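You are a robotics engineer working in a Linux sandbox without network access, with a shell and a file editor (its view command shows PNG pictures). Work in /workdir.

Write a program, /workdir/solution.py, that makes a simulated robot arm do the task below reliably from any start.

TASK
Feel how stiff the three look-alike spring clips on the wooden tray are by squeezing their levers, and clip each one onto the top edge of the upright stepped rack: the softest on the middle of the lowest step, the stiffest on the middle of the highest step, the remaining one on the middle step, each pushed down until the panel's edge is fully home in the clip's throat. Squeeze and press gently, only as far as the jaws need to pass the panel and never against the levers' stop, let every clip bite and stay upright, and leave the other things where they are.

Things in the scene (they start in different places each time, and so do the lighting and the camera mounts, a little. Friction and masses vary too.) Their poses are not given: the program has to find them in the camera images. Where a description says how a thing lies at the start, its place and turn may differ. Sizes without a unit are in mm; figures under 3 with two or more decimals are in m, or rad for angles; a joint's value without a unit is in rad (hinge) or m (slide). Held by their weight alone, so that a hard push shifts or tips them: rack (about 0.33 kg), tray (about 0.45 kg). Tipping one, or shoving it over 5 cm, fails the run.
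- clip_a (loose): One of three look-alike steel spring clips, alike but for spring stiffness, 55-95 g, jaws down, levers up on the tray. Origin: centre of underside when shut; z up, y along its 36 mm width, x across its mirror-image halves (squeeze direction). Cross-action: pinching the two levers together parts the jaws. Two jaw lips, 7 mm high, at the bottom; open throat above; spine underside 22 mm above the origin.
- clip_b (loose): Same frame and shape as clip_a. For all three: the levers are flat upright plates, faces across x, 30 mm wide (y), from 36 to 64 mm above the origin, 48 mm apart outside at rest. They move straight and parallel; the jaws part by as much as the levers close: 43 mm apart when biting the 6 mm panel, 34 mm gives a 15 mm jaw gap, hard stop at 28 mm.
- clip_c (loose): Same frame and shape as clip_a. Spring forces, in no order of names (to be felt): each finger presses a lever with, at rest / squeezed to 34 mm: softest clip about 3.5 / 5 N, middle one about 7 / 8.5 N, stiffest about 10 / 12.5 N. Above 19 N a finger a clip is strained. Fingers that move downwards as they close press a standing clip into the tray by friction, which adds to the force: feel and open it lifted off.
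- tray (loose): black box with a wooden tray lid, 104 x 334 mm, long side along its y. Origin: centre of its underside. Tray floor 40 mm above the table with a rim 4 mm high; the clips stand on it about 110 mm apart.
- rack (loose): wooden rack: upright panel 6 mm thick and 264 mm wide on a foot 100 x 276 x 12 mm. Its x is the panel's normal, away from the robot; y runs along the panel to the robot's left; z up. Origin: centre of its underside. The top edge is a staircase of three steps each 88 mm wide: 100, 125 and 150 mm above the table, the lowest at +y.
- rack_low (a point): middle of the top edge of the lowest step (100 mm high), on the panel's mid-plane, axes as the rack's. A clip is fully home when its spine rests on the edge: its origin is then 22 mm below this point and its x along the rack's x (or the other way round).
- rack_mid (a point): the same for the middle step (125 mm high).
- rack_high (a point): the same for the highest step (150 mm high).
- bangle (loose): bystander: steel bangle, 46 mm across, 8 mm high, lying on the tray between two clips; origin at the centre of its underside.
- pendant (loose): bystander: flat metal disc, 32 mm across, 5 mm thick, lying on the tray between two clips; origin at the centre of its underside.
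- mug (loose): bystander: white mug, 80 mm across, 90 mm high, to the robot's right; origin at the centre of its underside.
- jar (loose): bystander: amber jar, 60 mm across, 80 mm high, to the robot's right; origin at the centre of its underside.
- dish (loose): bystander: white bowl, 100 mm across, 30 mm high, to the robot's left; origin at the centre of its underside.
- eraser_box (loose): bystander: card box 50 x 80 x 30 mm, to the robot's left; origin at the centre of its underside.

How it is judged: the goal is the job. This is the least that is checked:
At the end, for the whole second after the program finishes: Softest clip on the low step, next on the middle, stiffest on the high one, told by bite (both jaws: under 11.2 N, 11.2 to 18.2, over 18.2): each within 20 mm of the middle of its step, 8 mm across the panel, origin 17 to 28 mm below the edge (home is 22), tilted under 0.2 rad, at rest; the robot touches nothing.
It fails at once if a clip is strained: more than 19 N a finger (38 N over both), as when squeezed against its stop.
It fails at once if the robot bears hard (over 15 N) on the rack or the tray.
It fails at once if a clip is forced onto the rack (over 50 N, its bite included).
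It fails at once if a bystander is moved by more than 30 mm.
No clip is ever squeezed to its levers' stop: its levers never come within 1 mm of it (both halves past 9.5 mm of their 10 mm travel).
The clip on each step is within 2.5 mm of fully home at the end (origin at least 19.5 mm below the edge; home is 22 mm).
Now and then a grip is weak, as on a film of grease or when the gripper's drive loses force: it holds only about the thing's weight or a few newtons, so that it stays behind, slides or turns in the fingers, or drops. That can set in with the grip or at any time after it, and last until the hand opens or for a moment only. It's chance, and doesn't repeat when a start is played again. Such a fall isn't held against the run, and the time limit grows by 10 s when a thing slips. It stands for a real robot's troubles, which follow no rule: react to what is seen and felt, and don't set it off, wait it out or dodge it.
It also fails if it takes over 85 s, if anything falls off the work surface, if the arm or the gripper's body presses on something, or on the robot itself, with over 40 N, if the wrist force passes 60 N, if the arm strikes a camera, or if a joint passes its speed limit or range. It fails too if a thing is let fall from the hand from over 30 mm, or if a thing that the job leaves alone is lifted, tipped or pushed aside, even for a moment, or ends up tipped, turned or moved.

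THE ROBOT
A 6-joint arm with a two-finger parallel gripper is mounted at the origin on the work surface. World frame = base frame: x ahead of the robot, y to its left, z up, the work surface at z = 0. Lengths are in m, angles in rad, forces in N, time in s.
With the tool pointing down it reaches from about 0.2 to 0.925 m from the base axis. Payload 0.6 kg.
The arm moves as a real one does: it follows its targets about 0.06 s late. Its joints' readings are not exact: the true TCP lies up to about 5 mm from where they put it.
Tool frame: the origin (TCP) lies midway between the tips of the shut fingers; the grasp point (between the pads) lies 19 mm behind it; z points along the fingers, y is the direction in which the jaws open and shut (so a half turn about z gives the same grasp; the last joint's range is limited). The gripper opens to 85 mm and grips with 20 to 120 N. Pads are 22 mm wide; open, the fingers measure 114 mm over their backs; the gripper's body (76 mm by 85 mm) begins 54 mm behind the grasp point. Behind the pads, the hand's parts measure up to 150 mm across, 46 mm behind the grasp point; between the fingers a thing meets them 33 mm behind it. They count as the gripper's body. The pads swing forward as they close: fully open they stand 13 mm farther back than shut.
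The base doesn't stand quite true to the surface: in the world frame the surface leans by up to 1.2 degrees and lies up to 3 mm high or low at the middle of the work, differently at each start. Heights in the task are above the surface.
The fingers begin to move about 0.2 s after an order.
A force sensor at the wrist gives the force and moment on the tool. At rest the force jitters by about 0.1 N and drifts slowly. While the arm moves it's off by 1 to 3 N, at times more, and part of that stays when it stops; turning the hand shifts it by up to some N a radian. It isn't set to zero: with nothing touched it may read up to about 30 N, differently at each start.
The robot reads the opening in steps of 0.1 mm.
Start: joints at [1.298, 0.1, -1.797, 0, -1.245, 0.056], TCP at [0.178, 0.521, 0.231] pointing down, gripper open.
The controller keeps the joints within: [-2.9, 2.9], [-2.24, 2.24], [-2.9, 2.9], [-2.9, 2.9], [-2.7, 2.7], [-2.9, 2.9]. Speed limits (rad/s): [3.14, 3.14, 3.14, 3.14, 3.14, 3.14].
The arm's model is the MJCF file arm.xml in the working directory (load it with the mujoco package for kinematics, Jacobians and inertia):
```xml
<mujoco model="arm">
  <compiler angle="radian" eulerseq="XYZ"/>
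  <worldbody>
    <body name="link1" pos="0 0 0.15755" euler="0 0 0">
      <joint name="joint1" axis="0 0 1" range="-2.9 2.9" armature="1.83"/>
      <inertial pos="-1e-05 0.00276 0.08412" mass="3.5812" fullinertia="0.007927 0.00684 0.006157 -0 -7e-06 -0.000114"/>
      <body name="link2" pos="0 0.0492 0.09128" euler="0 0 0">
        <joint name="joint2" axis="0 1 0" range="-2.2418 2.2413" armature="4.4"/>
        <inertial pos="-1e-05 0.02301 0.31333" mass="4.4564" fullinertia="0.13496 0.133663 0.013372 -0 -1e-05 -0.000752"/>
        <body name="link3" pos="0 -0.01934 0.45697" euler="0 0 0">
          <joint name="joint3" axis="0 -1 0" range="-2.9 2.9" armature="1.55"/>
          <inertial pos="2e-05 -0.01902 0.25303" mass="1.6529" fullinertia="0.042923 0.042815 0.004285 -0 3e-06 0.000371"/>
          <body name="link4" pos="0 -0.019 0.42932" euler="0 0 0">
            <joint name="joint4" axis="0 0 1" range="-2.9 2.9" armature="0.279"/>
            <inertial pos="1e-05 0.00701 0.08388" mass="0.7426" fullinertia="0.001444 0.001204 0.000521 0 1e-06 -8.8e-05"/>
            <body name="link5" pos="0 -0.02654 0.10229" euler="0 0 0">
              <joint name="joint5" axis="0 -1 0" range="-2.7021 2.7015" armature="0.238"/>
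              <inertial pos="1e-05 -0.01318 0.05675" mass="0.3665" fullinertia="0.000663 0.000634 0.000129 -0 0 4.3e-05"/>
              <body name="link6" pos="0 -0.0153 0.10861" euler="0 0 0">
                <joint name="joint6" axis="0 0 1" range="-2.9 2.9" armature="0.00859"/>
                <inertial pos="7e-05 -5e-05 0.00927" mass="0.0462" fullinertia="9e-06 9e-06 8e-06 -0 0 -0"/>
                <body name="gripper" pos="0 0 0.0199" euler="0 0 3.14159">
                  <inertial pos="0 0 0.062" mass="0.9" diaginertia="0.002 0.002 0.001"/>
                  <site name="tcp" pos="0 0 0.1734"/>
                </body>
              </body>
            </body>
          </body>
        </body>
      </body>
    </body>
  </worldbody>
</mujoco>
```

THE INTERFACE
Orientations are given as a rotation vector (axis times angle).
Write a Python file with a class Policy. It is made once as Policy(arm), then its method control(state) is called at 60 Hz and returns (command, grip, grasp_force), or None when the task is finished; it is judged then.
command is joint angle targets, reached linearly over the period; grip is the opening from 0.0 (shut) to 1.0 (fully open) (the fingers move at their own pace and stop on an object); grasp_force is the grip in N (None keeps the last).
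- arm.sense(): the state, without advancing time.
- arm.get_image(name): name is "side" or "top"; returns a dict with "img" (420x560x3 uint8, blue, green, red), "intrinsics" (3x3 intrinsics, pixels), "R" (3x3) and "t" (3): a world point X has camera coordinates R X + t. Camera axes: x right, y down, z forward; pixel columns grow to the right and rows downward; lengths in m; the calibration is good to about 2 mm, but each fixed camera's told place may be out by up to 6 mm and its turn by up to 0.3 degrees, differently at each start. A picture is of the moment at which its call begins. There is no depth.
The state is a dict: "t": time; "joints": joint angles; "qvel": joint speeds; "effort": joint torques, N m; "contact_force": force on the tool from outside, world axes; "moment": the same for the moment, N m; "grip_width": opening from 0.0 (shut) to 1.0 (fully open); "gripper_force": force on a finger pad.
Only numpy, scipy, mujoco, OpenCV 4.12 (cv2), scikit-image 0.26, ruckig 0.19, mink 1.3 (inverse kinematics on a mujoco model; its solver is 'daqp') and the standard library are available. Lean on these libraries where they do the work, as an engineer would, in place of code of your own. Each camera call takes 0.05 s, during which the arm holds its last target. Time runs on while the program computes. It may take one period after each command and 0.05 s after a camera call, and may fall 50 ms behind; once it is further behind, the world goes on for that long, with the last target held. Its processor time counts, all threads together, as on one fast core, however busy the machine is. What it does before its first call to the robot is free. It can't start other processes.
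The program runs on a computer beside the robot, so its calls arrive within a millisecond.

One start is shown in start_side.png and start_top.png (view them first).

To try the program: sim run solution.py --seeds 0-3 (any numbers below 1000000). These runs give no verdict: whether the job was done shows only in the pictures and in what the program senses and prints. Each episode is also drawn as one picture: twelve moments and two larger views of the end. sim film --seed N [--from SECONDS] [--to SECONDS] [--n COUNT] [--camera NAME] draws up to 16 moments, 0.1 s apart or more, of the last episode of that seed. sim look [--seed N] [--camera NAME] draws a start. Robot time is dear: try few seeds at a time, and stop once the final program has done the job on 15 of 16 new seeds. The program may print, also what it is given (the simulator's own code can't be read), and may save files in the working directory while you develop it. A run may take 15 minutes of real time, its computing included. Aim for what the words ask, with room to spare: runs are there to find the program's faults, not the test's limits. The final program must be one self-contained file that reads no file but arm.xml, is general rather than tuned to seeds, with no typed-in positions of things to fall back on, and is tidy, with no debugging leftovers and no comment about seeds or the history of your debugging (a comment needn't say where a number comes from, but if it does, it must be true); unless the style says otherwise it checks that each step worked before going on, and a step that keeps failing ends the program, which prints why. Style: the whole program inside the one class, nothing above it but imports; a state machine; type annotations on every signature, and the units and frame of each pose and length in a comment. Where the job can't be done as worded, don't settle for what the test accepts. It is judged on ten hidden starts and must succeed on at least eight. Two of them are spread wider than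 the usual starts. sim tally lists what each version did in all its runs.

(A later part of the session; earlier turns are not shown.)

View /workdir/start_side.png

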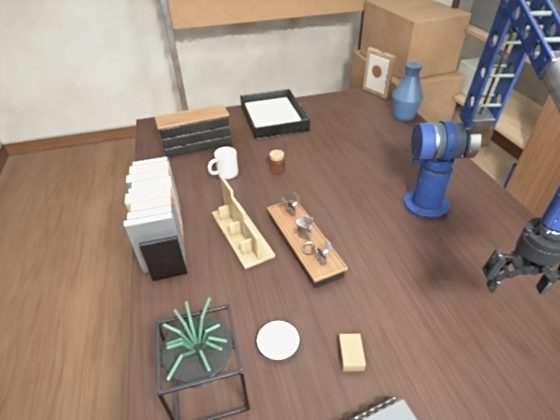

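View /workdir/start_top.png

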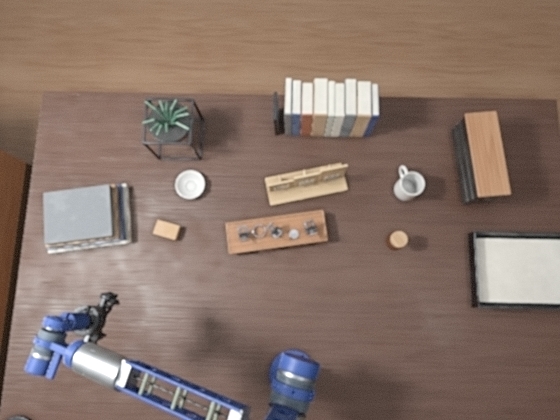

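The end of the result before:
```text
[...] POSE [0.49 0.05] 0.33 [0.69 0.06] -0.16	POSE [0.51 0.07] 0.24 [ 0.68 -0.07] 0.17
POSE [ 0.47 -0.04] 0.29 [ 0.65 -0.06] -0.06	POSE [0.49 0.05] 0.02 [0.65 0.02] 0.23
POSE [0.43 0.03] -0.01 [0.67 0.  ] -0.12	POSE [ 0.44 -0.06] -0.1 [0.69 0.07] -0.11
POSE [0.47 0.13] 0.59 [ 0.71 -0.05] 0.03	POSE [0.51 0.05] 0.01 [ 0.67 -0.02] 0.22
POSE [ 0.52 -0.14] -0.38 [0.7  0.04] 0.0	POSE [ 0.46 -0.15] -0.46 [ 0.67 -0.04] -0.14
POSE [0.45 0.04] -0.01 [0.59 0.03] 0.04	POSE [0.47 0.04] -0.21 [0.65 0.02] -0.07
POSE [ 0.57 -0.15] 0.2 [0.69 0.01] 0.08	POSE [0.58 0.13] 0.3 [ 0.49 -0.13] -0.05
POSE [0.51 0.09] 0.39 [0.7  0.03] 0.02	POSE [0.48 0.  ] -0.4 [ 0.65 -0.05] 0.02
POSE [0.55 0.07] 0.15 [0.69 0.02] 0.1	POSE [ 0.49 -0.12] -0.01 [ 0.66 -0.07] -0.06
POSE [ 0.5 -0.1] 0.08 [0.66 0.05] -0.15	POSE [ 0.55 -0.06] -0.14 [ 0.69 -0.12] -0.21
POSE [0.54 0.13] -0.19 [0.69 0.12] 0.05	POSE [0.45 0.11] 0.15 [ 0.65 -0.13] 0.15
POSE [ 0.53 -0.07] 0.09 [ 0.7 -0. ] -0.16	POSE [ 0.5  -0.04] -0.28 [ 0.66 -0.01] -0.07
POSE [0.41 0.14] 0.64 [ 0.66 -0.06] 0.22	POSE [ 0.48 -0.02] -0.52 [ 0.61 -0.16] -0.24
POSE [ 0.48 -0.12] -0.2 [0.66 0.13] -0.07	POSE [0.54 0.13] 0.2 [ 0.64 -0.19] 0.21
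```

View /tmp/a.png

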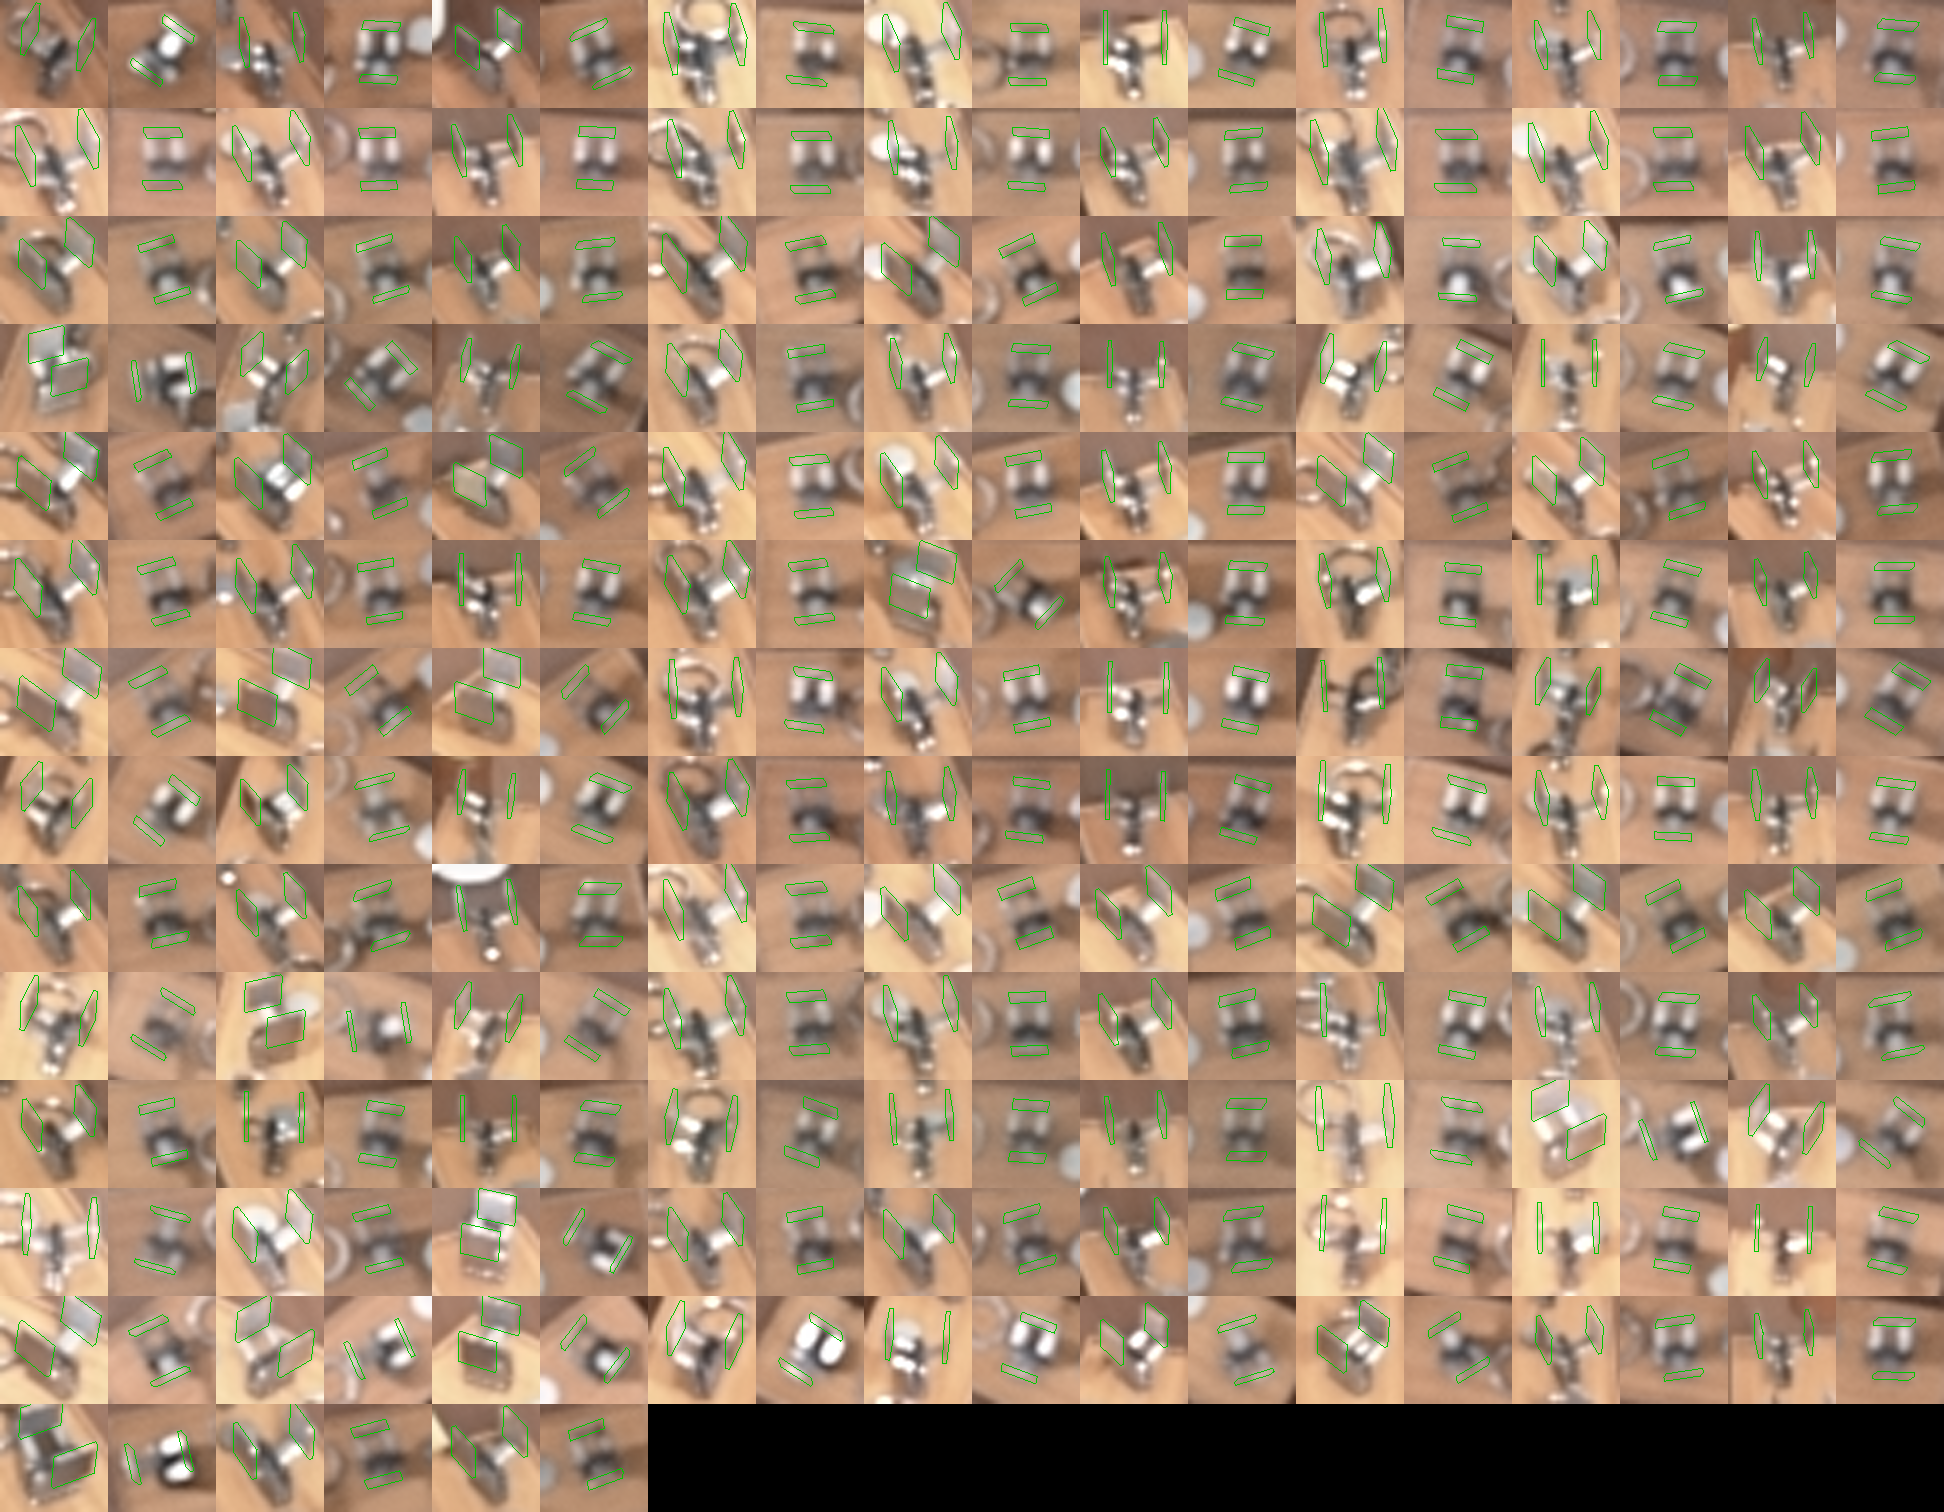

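```bash
cd /workdir; python3 - <<'E'
import sys,re;sys.path.insert(0,'dev');from ed import Ed
e=Ed()
e.rep('''        standing = self._support(clip[:3, 3]) @ self._turn([0, 0, self._yaw(clip)])
        room = self._clearance(self._raised(standing, self.GRIP_HEIGHT), self.WIDE_OPENING)
        if clip[2, 2] > 0.94 and room > 0.005:
            self.clip = standing
            return "reach"
        self.clip = clip
        return self._retry("clip has fallen over or is hemmed in", "stand_up")
''','''        if clip[2, 2] < self.UPRIGHT:
            self.clip = clip
            return self._retry("clip has fallen over", "stand_up")
        self.clip = self._support(clip[:3, 3]) @ self._turn([0, 0, self._yaw(clip)])
        return "reach"
''')
e.rep("self.clip[2, 2] > 0.94","self.clip[2, 2] > self.UPRIGHT")
e.rep('''    HOVER = ''','''    UPRIGHT = 0.94          # least cosine of a standing clip's tilt
    HOVER = ''')
e.rep('''        self.opening = self.WIDE_OPENING
        self.clip = self._within''','''        if self._clearance(self._raised(self.clip, self.GRIP_HEIGHT), self.WIDE_OPENING) < 0.002:
            return self._retry("clip is hemmed in", "stand_up")
        self.opening = self.WIDE_OPENING
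        self.clip = self._within''')
e.save()
open('dev/dbg_solution.py','w').write(e.s)
e.s=''.join(l for l in e.s.splitlines(True) if 'print("DBG' not in l)
e.save()
E
python3 - <<'E'
import glob,os
fs=sorted(glob.glob('/workdir/data/g/*'));t=sorted(fs,key=os.path.getmtime)
for i in(25,24,36,39,11):print(i,100+t.index(fs[i]))
E
sed -n '/--- shapes/,$p' solution.py
```

```text
25 113
24 101
36 133
39 118
11 120
    # ------------------------------------------------------------- shapes

    @staticmethod
    def _block(low: Sequence[float], high: Sequence[float]) -> np.ndarray:
        """Corners (m) of the block between two opposite corners (mm)."""
        return np.array(list(itertools.product(*zip(low, high)))) / 1000

    @staticmethod
    def _bar(start: Sequence[float], end: Sequence[float], thickness: float,
             span: Sequence[float]) -> np.ndarray:
        """Corners (m) of a bar between two (x, z) points, over a y span (mm)."""
        along = np.subtract(end, start)
        side = np.array([-along[1], along[0]]) * thickness / 2 / np.hypot(*along)
        return np.array([[x + sign * side[0], y, z + sign * side[1]]
                         for x, z in (start, end) for y in span for sign in (-1, 1)]) / 1000

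    def _build_solids(self) -> None:
        """Shapes as the cameras see them, typed in mm in each thing's frame."""
        block, bar = self._block, self._bar
        self.tray_solid = np.array([block((-52, -167, 36), (52, 167, 44))])
        self.rack_solid = np.array([
            block((-50, -138, 0), (50, 138, 12)), block((-3, 44, 12), (3, 132, 100)),
            block((-3, -44, 12), (3, 44, 125)), block((-3, -132, 12), (3, -44, 150))])
        self.rib_solid = np.array([block((3, y - 3, 12), (40, y + 3, 60)) for y in (-88, 0, 88)])
        self.clip_solid = np.array([
            block((-5, -16, 22), (5, 16, 32)), block((-5, -17.5, 0), (5, 17.5, 7)),
            block((-8, -18, 0), (-5, 18, 29)), block((5, -18, 0), (8, 18, 29)),
            block((-24, -15, 36), (-21, 15, 64)), block((21, -15, 36), (24, 15, 64)),
            bar((4, 29), (22, 38), 3, (7, 16)), bar((4, 29), (22, 38), 3, (-16, -7)),
            bar((-4, 29), (-22, 38), 3, (-6.5, 6.5))])
        # The open clip and the hand, both at PASS_OPENING.
        half = np.array([block((7.5, -18, 0), (12, 18, 7)), block((12, -18, 7), (15, 18, 29)),
                         block((14, -15, 36), (17, 15, 64))])
        self.open_clip_solid = np.concatenate(
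            [[block((-5, -16, 22), (5, 16, 32)), block((-14, -14, 28), (14, 14, 34))],
             half, half * [-1, 1, 1]])
        finger = np.array([
            block((24.5, -7.5, 5), (30, 7.5, 44.5)),
            bar((21, 43), (46.5, 52.5), 11, (-7.5, 7.5)),
            bar((25.5, 40.5), (12.5, 105), 12, (-18, 18)),
            bar((41, 47.5), (63, 101), 11, (-13, 13)), bar((29, 106), (62, 96), 11, (-8, 8))])
        body = [block((-26, -26, 85), (26, 26, 100)), block((-39, -20, 100), (39, 20, 125)),
                block((-27, -27, 100), (27, 27, 150)), block((-36, -13, 125), (36, 13, 150)),
                block((-13, -36, 115), (13, 36, 150))]
        pad = block((17, -11, 0), (24.5, 11, 37.5))
        self.hand_solid = np.concatenate([finger, finger * [-1, 1, 1], body, [pad, pad * [-1, 1, 1]]])
        self.dark_blocks = len(self.hand_solid) - 2

    # ------------------------------------------------------------- pictures

    def _take_pictures(self, names: Sequence[str], count: int) -> tuple:
        """The cameras as told, and the mean of count pictures from each."""
        cameras, pictures = {}, {}
        for name in names:
            shots = [self.arm.get_image(name) for _ in range(count)]
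            cameras[name] = shots[0]["intrinsics"] @ np.c_[shots[0]["R"], shots[0]["t"]]
            pictures[name] = np.mean([shot["img"] for shot in shots], 0, dtype=np.float32)
        return cameras, pictures

    @staticmethod
    def _project(camera: np.ndarray, points: np.ndarray) -> np.ndarray:
        rays = points @ camera[:, :3].T + camera[:, 3]
        return rays[..., :2] / rays[..., 2:]

    @staticmethod
    def _shifted(camera: np.ndarray, shift: Sequence[float]) -> np.ndarray:
        """The camera with its picture moved by shift (px)."""
        return np.array([[1, 0, shift[0]], [0, 1, shift[1]], [0, 0, 1]]) @ camera

    @staticmethod
    def _sample(picture: np.ndarray, pixels: np.ndarray, order: int = 3) -> np.ndarray:
        return map_coordinates(picture, [pixels[..., 1], pixels[..., 0]],
                               order=order, prefilter=False, mode="nearest")

    @staticmethod
    def _blur(picture: np.ndarray, sigma: float) -> np.ndarray:
        size = 2 * round(2 * sigma + 0.25) + 1
        return cv2.GaussianBlur(picture, (size, size), sigma)

    def _silhouette(self, camera: np.ndarray, hulls: Sequence[np.ndarray]) -> np.ndarray:
        """The share of each pixel that convex hulls of points (m) cover."""
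        fine = np.zeros((840, 1120), np.uint8)
        for hull in hulls:
            corners = np.int32((self._project(camera, hull) * 2 + 0.5) * 16)
            cv2.fillConvexPoly(fine, cv2.convexHull(corners), 255, shift=4)
        return cv2.resize(fine, (560, 420), interpolation=cv2.INTER_AREA) / np.float32(255)

    # ------------------------------------------------------------- tray and rack

    def _find_rectangle(self, feature: np.ndarray, size: Sequence[float],
                        height: float) -> np.ndarray:
        """Rough x, y and yaw (world) of a rectangle (m) bright in the top view."""
        cell, cells, middle = 0.004, 240, (0.55, 0.0)  # the area in reach, world
        short, long = (int(side / cell) // 2 for side in size)
        to_plane = np.array([[cell, 0, -cell * cells / 2], [0, cell, -cell * cells / 2],
                             [0, 0, 0], [0, 0, 1]])
        best_score, best = -np.inf, None
        for yaw in np.radians(np.arange(-88, 90, 4)):
            to_world = self._pose([*middle, height], yaw) @ to_plane
            plan = cv2.warpPerspective(
                feature, self.cameras["top"] @ to_world, (cells, cells),
                flags=cv2.INTER_LINEAR | cv2.WARP_INVERSE_MAP, borderMode=cv2.BORDER_REPLICATE)
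            sides = ((cv2.blur(plan, (3, 2 * long - 1)), short, 1),
                     (cv2.blur(plan, (2 * short - 1, 3)), long, 0))
            contrasts = [np.roll(strip, sign * (half - 2), axis) - np.roll(strip, sign * (half + 3), axis)
                         for strip, half, axis in sides for sign in (1, -1)]
            filling = (cv2.blur(plan, (2 * short - 1, 2 * long - 1))
                       - cv2.blur(plan, (2 * short + 9, 2 * long + 9)))
            _, score, _, place = cv2.minMaxLoc(np.min(contrasts, 0) + filling)
            if score > best_score:
                best_score, best = score, np.r_[(to_world @ [*place, 1])[:2], yaw]
        return best

    def _outline(self, camera: np.ndarray, solid: np.ndarray, hiding: Sequence[np.ndarray]) -> tuple:
        """Points (m) on a solid's outline and their outward normals (px)."""
        covered = self._silhouette(camera, [*solid, *hiding])
        points, normals = [], []
        for block in solid:
            pixels = np.float32(self._project(camera, block))
            hull = cv2.convexHull(pixels, returnPoints=False)[:, 0]
            for first, second in zip(hull, np.roll(hull, -1)):
                side = pixels[second] - pixels[first]
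                length = np.hypot(*side)
                shares = np.arange(1.4, length - 1.4, 1.5)[:, None] / length
                points.append(block[first] + shares * (block[second] - block[first]))
                normals.append(np.tile([side[1] / length, -side[0] / length], (len(shares), 1)))
        points, normals = np.concatenate(points), np.concatenate(normals)
        free = self._sample(covered, self._project(camera, points) + 2 * normals) < 0.1
        return points[free], normals[free]

    def _edge_errors(self, camera: np.ndarray, edges: SimpleNamespace, bloom: float) -> np.ndarray:
        """Weighted distances (px) of an outline, grown by bloom (px), from its edges."""
        apart = self._project(camera, edges.points) - edges.pixels
        return edges.weights * ((apart * edges.normals).sum(1) + bloom)

    def _fit_outline(self, camera: np.ndarray, feature: np.ndarray, solid: np.ndarray,
                     hiding: Sequence[np.ndarray], reach: int) -> Optional[SimpleNamespace]:
        """Fits a bright solid within reach (px) of where the camera expects it.

        The camera takes points of the solid's frame. The result holds the
        edges found and the solid's move, a pose in that frame.
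        """
        points, normals = self._outline(camera, solid, hiding)
        pixels = self._project(camera, points)
        shifts = np.array(list(itertools.product(range(-reach, reach + 1), repeat=2)))
        moved = pixels + shifts[:, None]
        drops = self._sample(feature, moved - normals, 1) - self._sample(feature, moved + normals, 1)
        pixels = pixels + shifts[np.sqrt(np.clip(drops, 0, 60)).mean(1).argmax()]
        edges = SimpleNamespace(points=points, normals=normals)

        def errors(move: np.ndarray) -> np.ndarray:
            return self._edge_errors(camera @ self._pose([*move[:2], 0], move[2]), edges, move[3])

        move = np.zeros(4)
        for radius in (3.0, 2.0, 1.5):
            offsets = np.arange(-radius, radius + 0.01, 0.125)
            rays = pixels[:, None] + offsets[:, None] * normals[:, None]
            drops = (self._sample(feature, rays - normals[:, None] / 2)
                     - self._sample(feature, rays + normals[:, None] / 2))
            steepest = offsets[drops.argmax(1)]
            strength = drops.max(1) * (np.abs(steepest) < radius)
            edges.pixels = pixels + steepest[:, None] * normals
            edges.weights = np.clip(strength / max(np.median(strength), 5.0), 0, 1)
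            move = least_squares(errors, move, loss="cauchy", f_scale=0.3,
                                 x_scale=[0.003, 0.003, 0.03, 1]).x
            pixels = self._project(camera @ self._pose([*move[:2], 0], move[2]), points)
        edges.move = self._pose([*move[:2], 0], move[2])
        agreeing = (np.abs(errors(move)) < 0.5) & (edges.weights > 0.3)
        return edges if agreeing.mean() > 0.5 else None

    def _find_tray_and_rack(self, pictures: dict) -> Optional[dict]:
        """Sets both poses roughly; returns their edges by thing and camera."""
        blue, green, red = np.log(pictures["top"] + 8).transpose(2, 0, 1)
        x, y, yaw = self._find_rectangle(2 * red - blue, (0.104, 0.334), 0.044)
        self.tray = self._pose([x, y, 0], yaw)
        x, y, yaw = self._find_rectangle(2 * green - red, (0.1, 0.276), 0.012)
        self.rack = self._pose([x, y, 0], yaw)
        outlines = {}
        for name, reach in (("top", 2), ("side", 9)):
            picture, camera = pictures[name], self.cameras[name]
            orange = 1.5 * picture[..., 2] - 0.5 * picture[..., 0]
            tray = self._fit_outline(camera @ self.tray, orange, self.tray_solid, [], reach)
            rack = self._fit_outline(camera @ self.rack, picture[..., 1], self.rack_solid,
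                                     self.rib_solid, reach)
            if tray is None or rack is None:
                return None
            outlines["tray", name], outlines["rack", name] = tray, rack
            self.tray, self.rack = self.tray @ tray.move, self.rack @ rack.move
        return outlines

    def _adjust_cameras(self, outlines: dict, hand: np.ndarray, shifts: dict) -> None:
        """Solves for cameras, work surface, tray and rack together.

        The hand (pose, world), seen shifts (px) from where it was expected,
        ties the solution to the frame of the joint readings.
        """
        told = dict(self.cameras)
        rough = {"tray": self.tray, "rack": self.rack}
        middle = (self.tray[:3, 3] + self.rack[:3, 3]) / 2
        knuckles = self._apply(hand, np.array([0, 0, 0.05]))
        # Likely sizes (m, rad) of the errors of: two cameras, the surface.
        spreads = np.array(([0.005] * 3 + [0.004] * 3) * 2 + [0.005, 0.012, 0.012])
        scales = np.r_[spreads, [0.003, 0.003, 0.01] * 2, [0.3] * 4]

        def unpack(values: np.ndarray) -> tuple:
            cameras = {name: told[name] @ self._pose(part[:3]) @ self._turn(part[3:], self._eye(told[name]))
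                       for name, part in zip(self.CAMERAS, values[:12].reshape(2, 6))}
            table = self._pose([0, 0, values[12]]) @ self._turn([*values[13:15], 0], middle)
            poses = {thing: table @ rough[thing] @ self._pose([*part[:2], 0], part[2])
                     for thing, part in zip(rough, values[15:21].reshape(2, 3))}
            return cameras, table, poses

        def errors(scaled: np.ndarray) -> np.ndarray:
            values = scaled * scales
            cameras, _, poses = unpack(values)
            parts = [scaled[:15]]
            for ((thing, name), edges), bloom in zip(outlines.items(), values[21:]):
                apart = self._edge_errors(cameras[name] @ poses[thing], edges, bloom) / 0.4
                parts.append(apart / (1 + apart**2)**0.4)
            for name, shift in shifts.items():
                seen = self._project(told[name], knuckles) + shift
                parts.append((self._project(cameras[name], knuckles) - seen) / 0.25)
            return np.concatenate(parts)

        fit = least_squares(errors, np.zeros(len(scales)), ftol=1e-4, max_nfev=40)
        self.cameras, self.table, poses = unpack(fit.x * scales)
        self.tray, self.rack = poses["tray"], poses["rack"]

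    def _track_rack(self, picture: np.ndarray) -> None:
        """Follows the rack if a side picture shows that its step has shifted."""
        hand = np.r_[self.hand_solid.reshape(-1, 3), [[0, 0, -0.04], [0, 0, 0.3]]]  # m, hand frame
        hiding = [*self.rib_solid, self._apply(np.linalg.inv(self.rack) @ self.hand, hand)]
        edges = self._fit_outline(self.cameras["side"] @ self.rack, picture[..., 1],
                                  self.rack_solid, hiding, 4)
        if edges is not None:
            shift = self._apply(edges.move, self.STEP_POINTS[self.step]) - self.STEP_POINTS[self.step]
            if abs(shift[0]) > 0.002 or abs(shift[1]) > 0.004:
                self.rack = self.rack @ edges.move

    # ------------------------------------------------------------- clips and hand

    @staticmethod
    def _eye(camera: np.ndarray) -> np.ndarray:
        """The camera's centre (m) in the frame whose points it takes."""
        return -np.linalg.solve(camera[:, :3], camera[:, 3])

    def _coverage(self, camera: np.ndarray, solid: np.ndarray, size: int, alike: int = 1) -> np.ndarray:
        """Per pixel, the shares of background and of each block's 3 face pairs.

        The first alike blocks count as one.
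        """
        fine = self.OVERSAMPLE
        labels = np.zeros((size * fine, size * fine), np.uint8)
        corners = np.int32(((self._project(camera, solid) + 0.5) * fine - 0.5) * 16)
        eye, centres, faces = self._eye(camera), solid.mean(1), solid[:, self.BLOCK_FACES].mean(2)
        facing = ((faces - centres[:, None]) * (eye - faces)).sum(2) > 0
        for block in np.argsort(-np.linalg.norm(centres - eye, axis=1)):
< truncated lines 263-268 >
...ls
        shares = np.bincount(bins.ravel(), minlength=size * size * count) / fine**2
        return np.float32(shares).reshape(size, size, count)

    def _window(self, name: str, picture: np.ndarray, background: np.ndarray,
                centre: np.ndarray, size: int, ignored: Optional[np.ndarray] = None) -> SimpleNamespace:
        """A square (size, px) of a picture about a point (m, world), less a mask.

        Its channels are brightness and greyness: the brightness that the
        wood's colour doesn't explain, which shadows hardly change.
        """
        middle = np.round(self._project(self.cameras[name], centre))

        def cut(source: np.ndarray) -> np.ndarray:
            return cv2.getRectSubPix(source, (size, size), tuple(middle + (size - 1) / 2 - size // 2))

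        picture, background = cut(picture), cut(background)
        wood = np.median(background, (0, 1))
        level = wood @ self.LUMA
        warmth = max((wood[2] - wood[0]) / level, 0.25)

        def channels(source: np.ndarray) -> np.ndarray:
            bright = source @ self.LUMA
            grey = self._blur(bright, 1.0) - (source[..., 2] - source[..., 0]) / warmth
            return np.float32([bright, grey] / level)

        brightest = cv2.dilate(background @ self.LUMA, np.ones((3, 3)))
        return SimpleNamespace(
            camera=self._shifted(self.cameras[name], size // 2 - middle), size=size,
            seen=channels(picture), behind=channels(background),
            weight=np.ones_like(brightest) if ignored is None else 1 - cut(ignored),
            glare=np.clip((brightest - 180) / 60, 0, 0.9), metal=self._new_metal(picture, background))

    def _new_metal(self, picture: np.ndarray, background: np.ndarray) -> np.ndarray:
        """How surely (0 to 1) each pixel has turned from wood to metal."""
        def warmth(source: np.ndarray) -> np.ndarray:
            return (source[..., 2] - source[..., 0]) / np.maximum(self._blur(source @ self.LUMA, 1.0), 40)

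        before = warmth(background)
        cooled = (before - warmth(picture)) / np.maximum(before, 0.15) / 0.6
        # Overexposed wood has no colour to lose, but metal on it is darker.
        bright = background @ self.LUMA
        darkened = (bright > 225) * (bright - picture @ self.LUMA - 20) / 50
        return np.float32(np.clip(np.maximum(cooled, darkened), 0, 1))

    def _misfit(self, window: SimpleNamespace, solid: np.ndarray,
                shift: Sequence[float] = (0, 0), alike: int = 1, outline: float = 0.0) -> float:
        """How badly a metal solid (world), moved by shift (px), explains a window.

        Metal mirrors its surroundings, so every face gets the brightness and
        tint that fit best. The first alike blocks share theirs, and are dark.
        With outline > 0 the solid must also cover just the metal that is new.
        """
        shares = self._coverage(self._shifted(window.camera, shift), solid, window.size, alike)
        count = shares.shape[2] - 1
        usual = np.r_[[0.45] * 3, [0.8] * (count - 3)].astype(np.float32)
        rows, targets = [], []
        for channel, (sigma, trust, gain) in enumerate(((0.75, 0.6, 1.0), (1.25, 1.0, 0.7))):
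            soft = self._blur(shares, sigma).reshape(-1, count + 1)
            weight = trust * window.weight.ravel()
            rest = window.seen[channel].ravel() - soft[:, 0] * window.behind[channel].ravel()
            faces = soft[:, 1:] * weight[:, None]
            rows.append(np.c_[gain * faces, channel * faces, np.outer(soft[:, 0] * weight, np.float32([1 - channel, channel]))])
            targets.append(rest * weight - gain * faces @ usual)
        design, target = np.concatenate(rows), np.concatenate(targets)
        ridge = np.r_[[0.05] * count, [0.3] * count, 1.0, 1.0]
        shades = np.linalg.solve(design.T @ design + np.diag(ridge), design.T @ target)
        squares = (target - design @ np.float32(shades))**2
        stray = (window.weight.ravel() * (1 - soft[:, 0] - window.metal.ravel()))**2
        return float((squares / np.sqrt(1 + squares / 0.08**2)).sum() + ridge @ shades**2
                     + outline * stray.sum())

    def _overlap(self, window: SimpleNamespace, solid: np.ndarray) -> np.ndarray:
        """Agreement of a solid's (world) outline with new metal, by shift (px).

        The map has the window's size, with no shift at its middle.
        """
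        size = window.size
        shape = self._blur(1 - self._coverage(window.camera, solid, size)[..., 0], 1.0)
        return (2 * cv2.filter2D(window.metal * window.weight, -1, shape, borderType=cv2.BORDER_CONSTANT)
                - cv2.filter2D(window.weight, -1, shape**2, borderType=cv2.BORDER_REPLICATE))

    @staticmethod
    def _polish(cost: Callable[[np.ndarray], float], start: np.ndarray,
                steps: Sequence[float], budget: int) -> tuple:
        """The least cost near start, and where it is."""
        simplex = np.vstack([start, start + np.diag(steps)])
        fit = minimize(cost, start, method="Nelder-Mead",
                       options={"initial_simplex": simplex, "maxfev": budget})
        return fit.fun, fit.x

    def _find_hand(self, name: str, picture: np.ndarray, background: np.ndarray,
                   hand: np.ndarray, load: Sequence[np.ndarray] = ()) -> Optional[np.ndarray]:
        """How far (px) the hand is seen from its pose (world), with any load."""
        solid = self._apply(hand, np.array([*self.hand_solid, *load]))
        size = 64 if name == "side" else 52
        window = self._window(name, picture, background, self._apply(hand, np.array([0, 0, 0.05])), size,
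                              self.jewellery.get(name))
        reach = 3 if len(load) else 9
        span = slice(size // 2 - reach, size // 2 + reach + 1)
        start = np.array(cv2.minMaxLoc(self._overlap(window, solid)[span, span])[3]) - reach
        # Left out: the wrist, and bright things behind, which eat into the outline.
        wrist = self._apply(hand, self._block((-48, -48, 150), (48, 48, 300)))
        hidden = self._silhouette(self._shifted(window.camera, start), [wrist])[:size, :size]
        window.weight = window.weight * (1 - hidden) * (1 - window.glare)

        def cost(shift: np.ndarray) -> float:
            return self._misfit(window, solid, shift, self.dark_blocks)

        least, shift = self._polish(cost, np.float64(start), (0.6, 0.6), 26)
        empty = cost(np.array([4.0 * size, 0]))
        return shift if least < 0.7 * empty else None

    def _look_at_hand(self, picture: np.ndarray) -> tuple:
        """Checks the loaded hand in a side picture.

        Returns how far it is seen from its commanded place (m, world), and
        whether the clip has slid down in it.
        """
        camera, background = self.cameras["side"], self.scenery["side"]
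        load = self.open_clip_solid - [0, 0, self.GRIP_HEIGHT]
        shift = self._find_hand("side", picture, background, self.hand, load)
        if shift is None:
            return np.zeros(3), False
        point = self.hand[:3, 3]
        slopes = (self._project(camera, point + 1e-3 * np.eye(3)) - self._project(camera, point)) / 1e-3
        window = self._window("side", picture, background, point - [0, 0, 0.015], 36, self.jewellery["side"])
        slides = np.arange(-0.006, 0.031, 0.003)  # m, down the hand
        solids = [np.r_[self.hand_solid, load - [0, 0, slide]] for slide in slides]
        costs = np.array([self._misfit(window, self._apply(self.hand, solid), shift, self.dark_blocks)
                          for solid in solids])
        slid = costs[slides > 0.005].min() < costs[slides < 0.005].min() - 0.8
        return np.linalg.pinv(slopes.T) @ shift, slid

    def _model_scenery(self, pictures: dict) -> None:
        """Keeps the pictures with the things on the tray painted out."""
        zone = self._block((-44, -155, 40), (44, 155, 106))  # tray frame
        for name, picture in pictures.items():
            camera = self.cameras[name] @ self.tray
            lid = self._silhouette(camera, self.tray_solid)
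            samples = picture[lid > 0.99]
            warmth = samples[:, 2] - samples[:, 0]
            wood = np.median(samples[warmth > np.percentile(warmth, 35)], 0)
            beside = 1 - cv2.dilate(lid, np.ones((3, 3)))
            around = (self._blur(picture * beside[..., None], 3)
                      / (self._blur(beside, 3)[..., None] + 1e-6))
            bare = self._blur(lid[..., None] * wood + (1 - lid[..., None]) * around, 0.6)
            painted = self._blur(self._silhouette(camera, [zone]), 0.6)[..., None]
            self.scenery[name] = np.float32(painted * bare + (1 - painted) * picture)

    def _mark_jewellery(self, picture: np.ndarray) -> None:
        """Finds bangle and pendant in a top picture and masks them for both cameras."""
        window = self._window("top", picture, self.scenery["top"], self.tray[:3, 3], 140)
        grid = np.stack(np.meshgrid(np.arange(-0.07, 0.07, 0.002), np.arange(-0.12, 0.12, 0.002),
                                    [self.TRAY_FLOOR + 0.004]), -1)[:, :, 0]  # tray frame
        grey = np.clip(self._sample(window.seen[1] - window.behind[1],
                                    self._project(window.camera @ self.tray, grid)), 0, 0.7)
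        radius = np.hypot(*np.mgrid[-30:31:2, -30:31:2])  # mm
        gaps = (np.abs(np.abs(grid[..., 1]) - self.CLIP_SPACING / 2) < 0.025) & (np.abs(grid[..., 0]) < 0.04)

        def best(metal: np.ndarray, wood: np.ndarray, allowed: np.ndarray) -> np.ndarray:
            score = cv2.filter2D(grey, -1, metal / metal.sum() - wood / wood.sum())
            return grid[allowed][score[allowed].argmax()]

        rim = np.abs(radius - 20.5) < 3
        pendant = best(radius < 13, rim, gaps)
        bangle = best(rim, radius < 12, gaps & (grid[..., 1] * pendant[1] < 0))
        angles = np.linspace(0, 2 * np.pi, 24)
        circle = np.c_[np.cos(angles), np.sin(angles), 0 * angles]
        for name in self.CAMERAS:
            camera = self.cameras[name] @ self.tray
            outer = self._silhouette(camera, [pendant + 0.02 * circle, bangle + 0.028 * circle])
            self.jewellery[name] = outer - self._silhouette(camera, [bangle + 0.012 * circle])

    def _find_clip(self, pictures: dict, ignored: dict, near: np.ndarray,
                   fallen: bool = False) -> Optional[np.ndarray]:
        """The pose (world) of a clip within about 30 mm of a level pose on its support."""
        turns = ([0, 0, 0],) + (self.ON_END + self.ON_SIDE + self.ON_TIPS) * fallen
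        moves = np.array(list(itertools.product(np.arange(-0.034, 0.035, 0.002),
                                                np.arange(-0.028, 0.029, 0.002), [0])))  # m, near's frame

        def windows_at(pose: np.ndarray, size: int) -> list:
            return [self._window(name, picture, self.scenery[name],
                                 self._apply(near @ pose, self.CLIP_MIDDLE), size, ignored[name])
                    for name, picture in pictures.items()]

        def misfit(pose: np.ndarray) -> float:
            return sum(self._misfit(window, self._apply(near @ pose, self.clip_solid), outline=0.06 * fallen)
                       for window in windows)

        def refined(pose: np.ndarray, steps: Sequence[float], budget: int) -> tuple:
            """Varies x, y (m) and yaw, and with six steps z (m), roll and pitch too."""
            def varied(values: np.ndarray) -> np.ndarray:
                x, y, yaw, z, roll, pitch = np.pad(values, (0, 6 - len(values)))
                return (self._pose([x, y, z])
                        @ self._turn([roll, pitch, yaw], self._apply(pose, self.CLIP_MIDDLE)) @ pose)

            def cost(values: np.ndarray) -> float:
                return misfit(varied(values))

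            least, values = self._polish(cost, np.zeros(len(steps)), steps, budget)
            return least, varied(values)

        windows, guesses = windows_at(np.eye(4), 56), []
        for rest, yaw in itertools.product(map(self._resting, turns), np.radians(np.arange(0, 360, 20))):
            pose = self._turn([0, 0, yaw]) @ rest
            middles = self._apply(near, moves + self._apply(pose, self.CLIP_MIDDLE))
            score = sum(self._sample(self._overlap(window, self._apply(near @ pose, self.clip_solid)),
                                     self._project(window.camera, middles), 1) for window in windows)
            guesses.append((-score.max(), self._pose(moves[score.argmax()]) @ pose))
        windows = windows_at(min(guesses, key=itemgetter(0))[1], 36 if fallen else 32)
        fits = [(misfit(pose), pose) for _, pose in guesses]
        if fallen:
            rounds = ((36, (0.004, 0.004, 0.15), 14),
                      (8, (0.002, 0.002, 0.1, 0.004, 0.2, 0.2), 50),
                      (3, (-0.002, -0.002, -0.1, -0.002, -0.15, -0.15), 70),
                      (1, (0.001, 0.001, 0.08, 0.001, 0.08, 0.08), 80))
        else:
            rounds = ((4, (0.002, 0.002, 0.12), 22), (1, (0.001, 0.001, -0.06), 40))
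        for keep, steps, budget in rounds:
            fits = [refined(pose, steps, budget) for _, pose in sorted(fits, key=itemgetter(0))[:keep]]
        least, pose = fits[0]
        return near @ pose if least < 0.8 * misfit(self._pose([0.3, 0, 0])) else None

    def _spot_lost_clip(self, pictures: dict) -> tuple:
        """Looks for the metal that nothing known accounts for.

        Returns its place (m, world), whether that is on the panel's edge, and
        masks of what is in the way of a closer look, by camera.
        """
        others = [self._apply(clip, self._block((-28, -22, 0), (28, 22, 68))) for clip in self._other_clips()]
        middle = (self.tray[:3, 3] + self.rack[:3, 3]) / 2
        ground = middle + list(itertools.product(np.arange(-0.28, 0.28, 0.005),
                                                 np.arange(-0.3, 0.3, 0.005), (0.025, 0.065)))
        edge = self._apply(self.rack, np.array([
            point + [0, along, 0.015] for point in self.STEP_POINTS for along in np.arange(-0.04, 0.041, 0.004)]))
        places, score, ignored = np.r_[ground, edge], 0.0, {}
        for name, camera in self.cameras.items():
            ignored[name] = np.maximum(self.jewellery[name], self._silhouette(camera, others))
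            metal = self._new_metal(pictures[name], self.scenery[name]) * (1 - ignored[name])
            score = score + np.sqrt(self._sample(self._blur(metal, 4), self._project(camera, places), 1))
        best = int(np.argmax(score))
        to_rack = np.linalg.inv(self.rack)
        for name, camera in self.cameras.items():
            if self._apply(to_rack, self._eye(camera))[0] * self._apply(to_rack, places[best])[0] < 0:
                panel = self._silhouette(camera @ self.rack, self.rack_solid[1:])
                ignored[name] = np.maximum(ignored[name], panel)
        return places[best], best >= len(ground), ignored
```

```bash
cd /workdir; python3 - <<'E'
import sys,re;sys.path.insert(0,'dev');from ed import Ed
for f in('solution.py','dev/dbg_solution.py'):
    e=Ed(f)
    e.rep('''0), 0.17]''','''0), 0.19]''')
    e.rep('''        if shift is None:
            return np.zeros(3), False''','''        if shift is None:
            print("Hand not made out; relying on the first calibration and on touch.")
            return np.zeros(3), False''')
    e.rep('''            rows.append(np.c_[gain * faces, channel * faces, np.outer(soft[:, 0] * weight, np.float32([1 - channel, channel]))])
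''','''            offset = np.outer(soft[:, 0] * weight, np.eye(2, dtype=np.float32)[channel])
            # Unknowns: the faces' brightness, their tint, the background's offsets.
            rows.append(np.c_[gain * faces, channel * faces, offset])
''')
    e.rep('''                    if (min(self._clearance(pose, span + 0.016) for pose in (put, after)) > least_gap
                            and self._can_follow(way_in + way_over + [aloft(after), self._pose(aloft(after)[:3, 3])])):
''','''                    way_out = [aloft(after), self._pose(aloft(after)[:3, 3])]
                    if (min(self._clearance(pose, span + 0.016) for pose in (put, after)) > least_gap
                            and self._can_follow(way_in + way_over + way_out)):
''')
    e.rep('''        edge = self._apply(self.rack, np.array([
            point + [0, along, 0.015] for point in self.STEP_POINTS for along in np.arange(-0.04, 0.041, 0.004)]))
''','''        edge = self._apply(self.rack, np.array([point + [0, along, 0.015] for point in self.STEP_POINTS
                                                for along in np.arange(-0.04, 0.041, 0.004)]))
''')
    e.s=e.s.replace("span + 0.016","span + self.SLACK")
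    e.rep('''the jaws pass the panel
''','''the jaws pass the panel
    SLACK = 0.016           # beyond the span at which a fallen clip is taken
''')
    e.rep('''    # Finger openings, m.
''','''    # Finger openings, m.
''')
    e.save()
E
cat dev/dbg_solution.py dev/hook.py > dev/t.py; sim run dev/t.py --seeds 113,133,118,101 | grep -v -e agree -e "DBG hand" -e adjust -e "DBG rack" -e "DBG clip"; python3 dev/endv.py 3
```

View /tmp/a.png

```text
seed 113: ran (47.68 s, 1.14 s of it while the program computed)
  peaks (forces smoothed over 0.04 s; joint_speed as a share of its limit): {'wrist_N': 8.3, 'joint_speed': 0.72}
  printed:
    DBG skew 47.9
    DBG look [-0.1 -1.2  1.3] -0.45
    8.6 s: spring force 12.2 N, so step 3 of 3
    DBG look [ 0.1  0.7 -1. ] -0.74
    DBG short 1.2 True
    DBG given -0.7 0.0
    DBG skew 48.8
    DBG look [ 0.4 -1.3  1.4] -0.54
    22.4 s: spring force 4.8 N, so step 1 of 3
    DBG look [-1.2 -0.4  0.5] -0.49
    DBG short 1.6 True
    DBG given -0.2 0.0
    DBG skew 48.1
    DBG look [ 1.5 -0.3  0. ] -0.61
    37.2 s: spring force 8.3 N, so step 2 of 3
    DBG look [-0.9  0.7 -0.9] -2.36
    DBG short 1.2 True
    DBG given -0.9 0.0
    All three clips are home.
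    saved 442.8840
seed 133: ran (46.58 s, 1.31 s of it while the program computed)
  peaks (forces smoothed over 0.04 s; joint_speed as a share of its limit): {'wrist_N': 5.88, 'joint_speed': 0.72}
  printed:
    DBG skew 47.9
    DBG look [-1.4 -3.   3.1] 0.22
    8.4 s: spring force 4.7 N, so step 1 of 3
    DBG look [-1.1 -0.1  0.3] -1.05
    DBG short -1.4 True
    DBG given 0.8 0.17
    DBG skew 48.1
    DBG look [-0.3 -2.4  2.6] -0.02
    22.0 s: spring force 8.3 N, so step 2 of 3
    DBG look [-0.2  0.1 -0.1] -0.54
    DBG short -1.2 True
    DBG given 1.8 0.04
    DBG skew 49.0
    DBG look [ 0.2 -1.5  1.7] -0.64
    36.0 s: spring force 12.4 N, so step 3 of 3
    DBG look [ 0.  0. -0.] -0.9
    DBG short -1.0 True
    DBG given 1.4 0.0
    All three clips are home.
    saved 414.2767
seed 118: ran (49.95 s, 1.22 s of it while the program computed)
  peaks (forces smoothed over 0.04 s; joint_speed as a share of its limit): {'wrist_N': 5.1, 'joint_speed': 0.72}
  printed:
    DBG skew 47.9
    DBG look [ 3.4 -1.8  0.4] -0.09
    8.8 s: spring force 12.2 N, so step 3 of 3
    DBG look [ 1.   0.3 -0.7] -0.21
    DBG short -5.5 True
    DBG given 0.1 0.0
    DBG skew 48.1
    DBG look [ 0.5 -1.5  1.3] -0.26
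    25.1 s: spring force 4.7 N, so step 1 of 3
    DBG look [ 0.2  0.3 -0.4] -0.83
    DBG short -3.0 True
    DBG given -0.1 0.0
    DBG skew 47.9
    DBG look [-0.1 -1.6  1.8] -0.32
    39.1 s: spring force 8.3 N, so step 2 of 3
    DBG look [ 1.4 -0.6  0.7] -0.52
    DBG short -2.7 True
    DBG given 0.3 0.0
    All three clips are home.
    saved 447.4163
seed 101: ran (50.44 s, 1.26 s of it while the program computed)
  peaks (forces smoothed over 0.04 s; joint_speed as a share of its limit): {'wrist_N': 4.85, 'joint_speed': 0.72}
  printed:
    DBG skew 48.8
    DBG look [-0.9 -0.2  0.4] -0.14
    8.4 s: spring force 4.8 N, so step 1 of 3
    DBG look [-2.   0.9 -0.8] -0.46
    DBG short -1.5 True
    DBG given -0.2 0.0
    DBG skew 49.3
    21.9 s: clip askew between the pads
    DBG skew 50.4
    23.8 s: clip askew between the pads
    DBG skew 48.1
    DBG look [-0.6 -1.5  1.8] -0.21
    25.9 s: spring force 8.3 N, so step 2 of 3
    DBG look [-1.3  0.6 -0.5] -0.91
    DBG short -2.1 True
    DBG given -0.0 0.0
    DBG skew 48.6
    DBG look [ 0.5 -1.4  1.5] -0.46
    39.9 s: spring force 12.3 N, so step 3 of 3
    DBG look [-0.7  1.  -1.3] -0.29
    DBG short -1.6 True
    DBG given 0.2 0.0
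    All three clips are home.
    saved 425.8336
seed 101 drawn, picture: /workdir/pics/film_85_101.png
seed 113 drawn, picture: /workdir/pics/film_85_113.png
seed 118 drawn, picture: /workdir/pics/film_85_118.png
seed 133 drawn, picture: /workdir/pics/film_85_133.png
4 run
```

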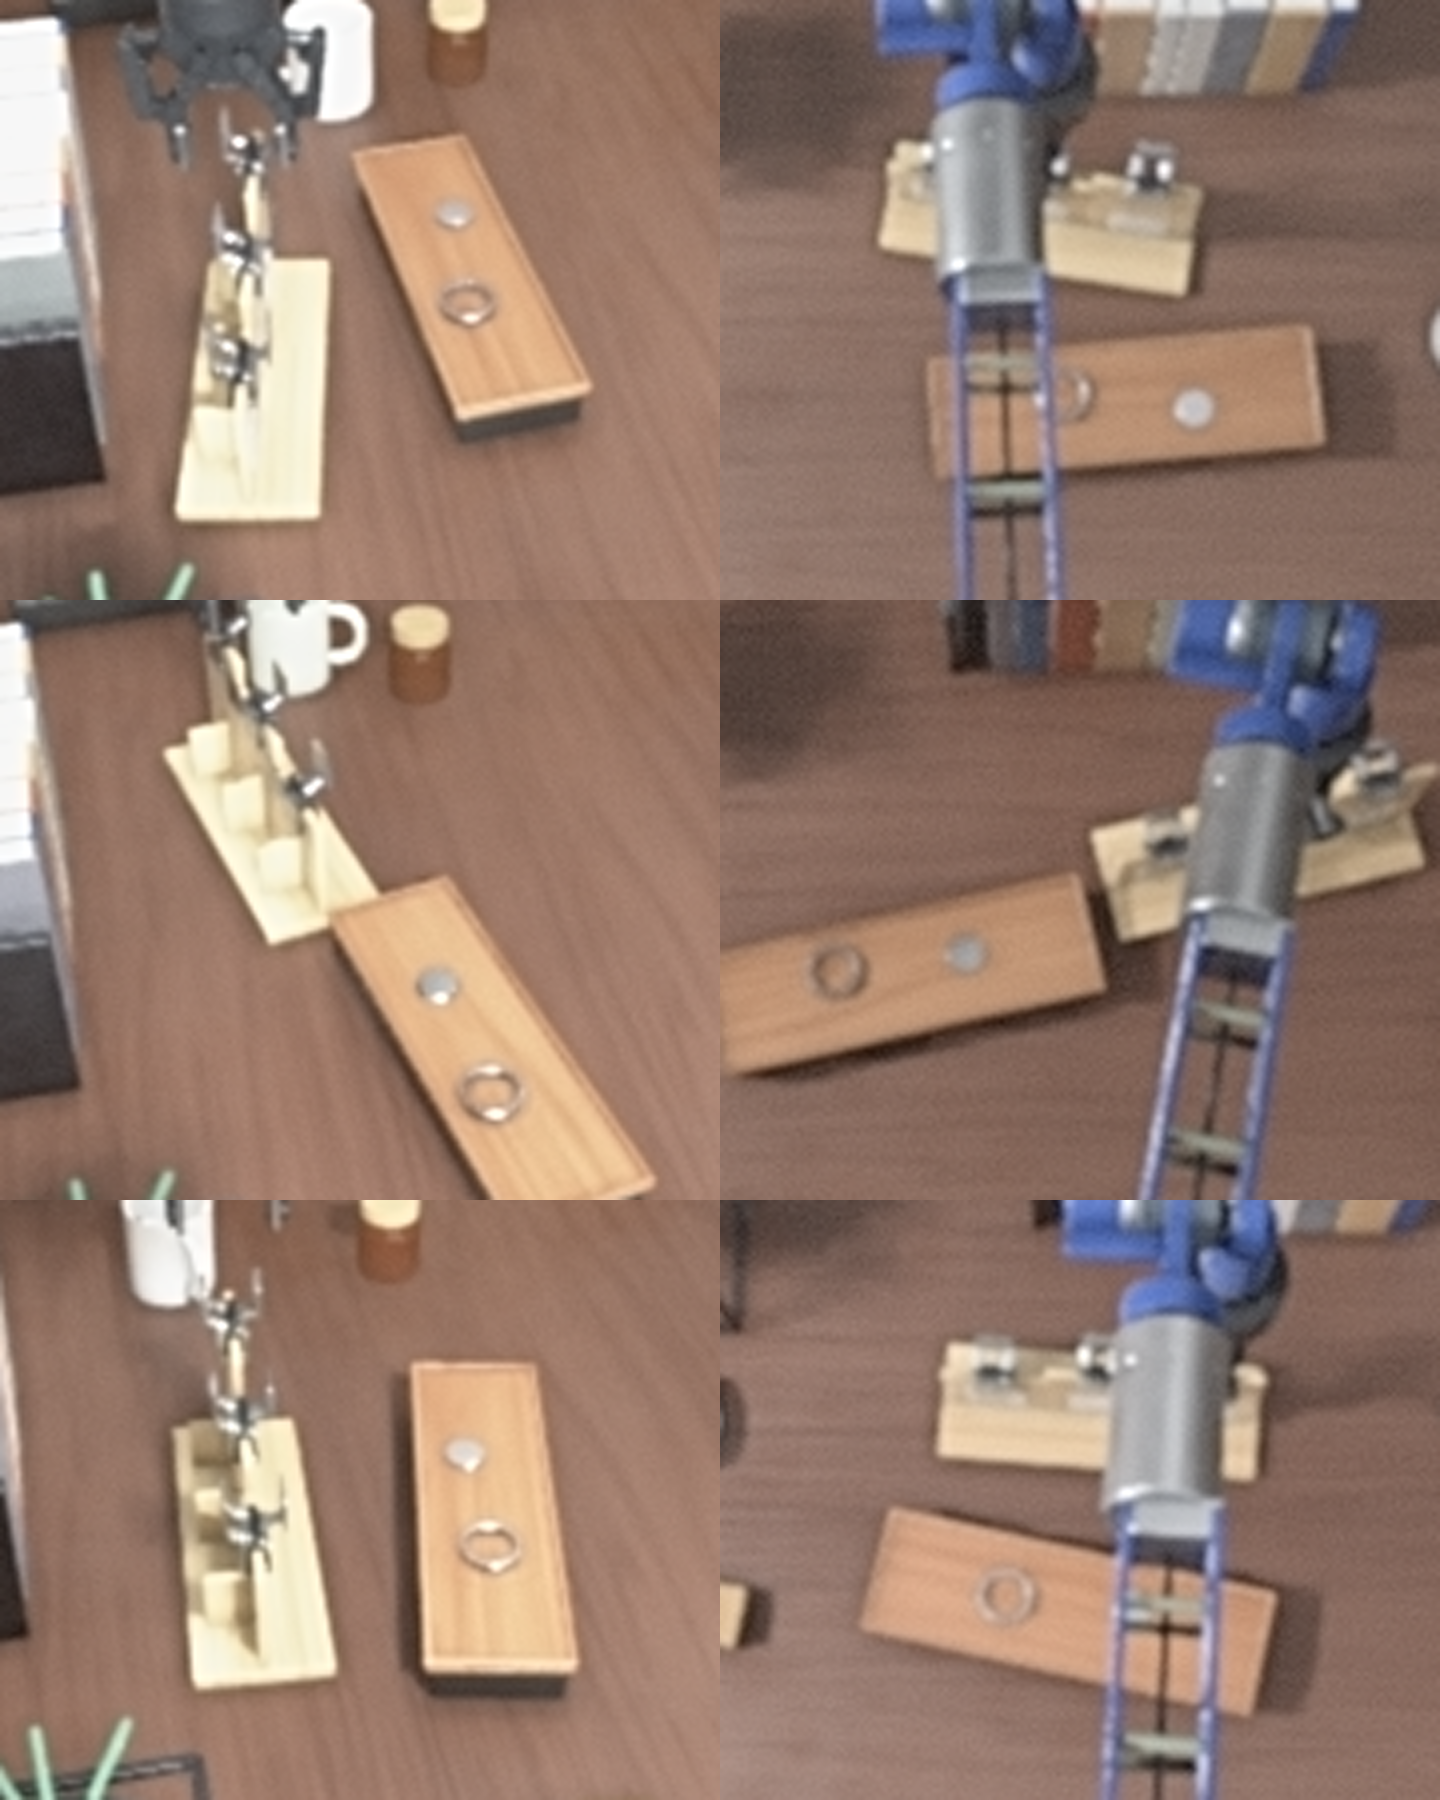

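```bash
cd /workdir; sed -i 's/(-0.009, 0.006)/(-0.011, 0.006)/' solution.py dev/dbg_solution.py; python3 - <<'E'
import pickle,numpy as np,glob
log,_,k=pickle.load(open('data/r_442.8840.pkl','rb'));print(k['tray'][:2,3],k['rack'][:2,3])
C=np.array([l['contact_force'] for l in log]);C=C-np.median(C,0);z=np.convolve(C[:,2],np.ones(5)/5,'same')
for i in np.flatnonzero(z>6)[::5]: print(round(log[i]['t'],2),C[i].round(1),round(log[i]['grip_width']*85,1),log[i]['hand'][:3,3].round(4))
print(sorted(glob.glob('data/g/*'))[25])
for f in glob.glob('data/r_*'):
    log=pickle.load(open(f,'rb'))[0]
    if f[7:-4] in('442.8840','414.2767','447.4163','425.8336'): print(f,max(l['gripper_force'] for l in log),min(l['grip_width']*85 for l in log if l['gripper_force']>1))
E
cat > dev/g3.py <<'E'
class Policy:
    def __init__(s, arm): s.arm=arm
    def control(s, st): print('%.5f'%s.arm.get_image('top')['t'][0])
E
sim run dev/g3.py --seeds 111-116 | grep -v -e peaks -e printed
```

```text
[ 0.52421747 -0.07632999] [ 0.69943424 -0.00679101]
15.53 [-0.7 -0.7  5.9] 39.2 [ 0.6871 -0.0944  0.1599]
15.62 [-2.1 -0.2  8.2] 40.8 [ 0.6867 -0.0943  0.1599]
44.39 [-1.6 -0.3  6.4] 39.9 [ 0.702  -0.0076  0.1352]
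44.48 [-1.7 -1.1  7.9] 41.4 [ 0.7015 -0.0075  0.1352]
data/g/0.02804.pkl
data/r_442.8840.pkl 12.280399203300476 34.10251756440281
data/r_447.4163.pkl 12.254866808652878 34.10251756440281
data/r_425.8336.pkl 12.292343051231 34.10251756440281
data/r_414.2767.pkl 12.380146065261215 34.10251756440281
seed 111: ran (1.35 s)
    0.01283
seed 112: ran (1.35 s)
    0.01462
seed 113: ran (1.35 s)
    0.04111
seed 114: ran (1.35 s)
    0.00693
seed 115: ran (1.35 s)
    0.02804
seed 116: ran (1.35 s)
    0.03391
6 run
```

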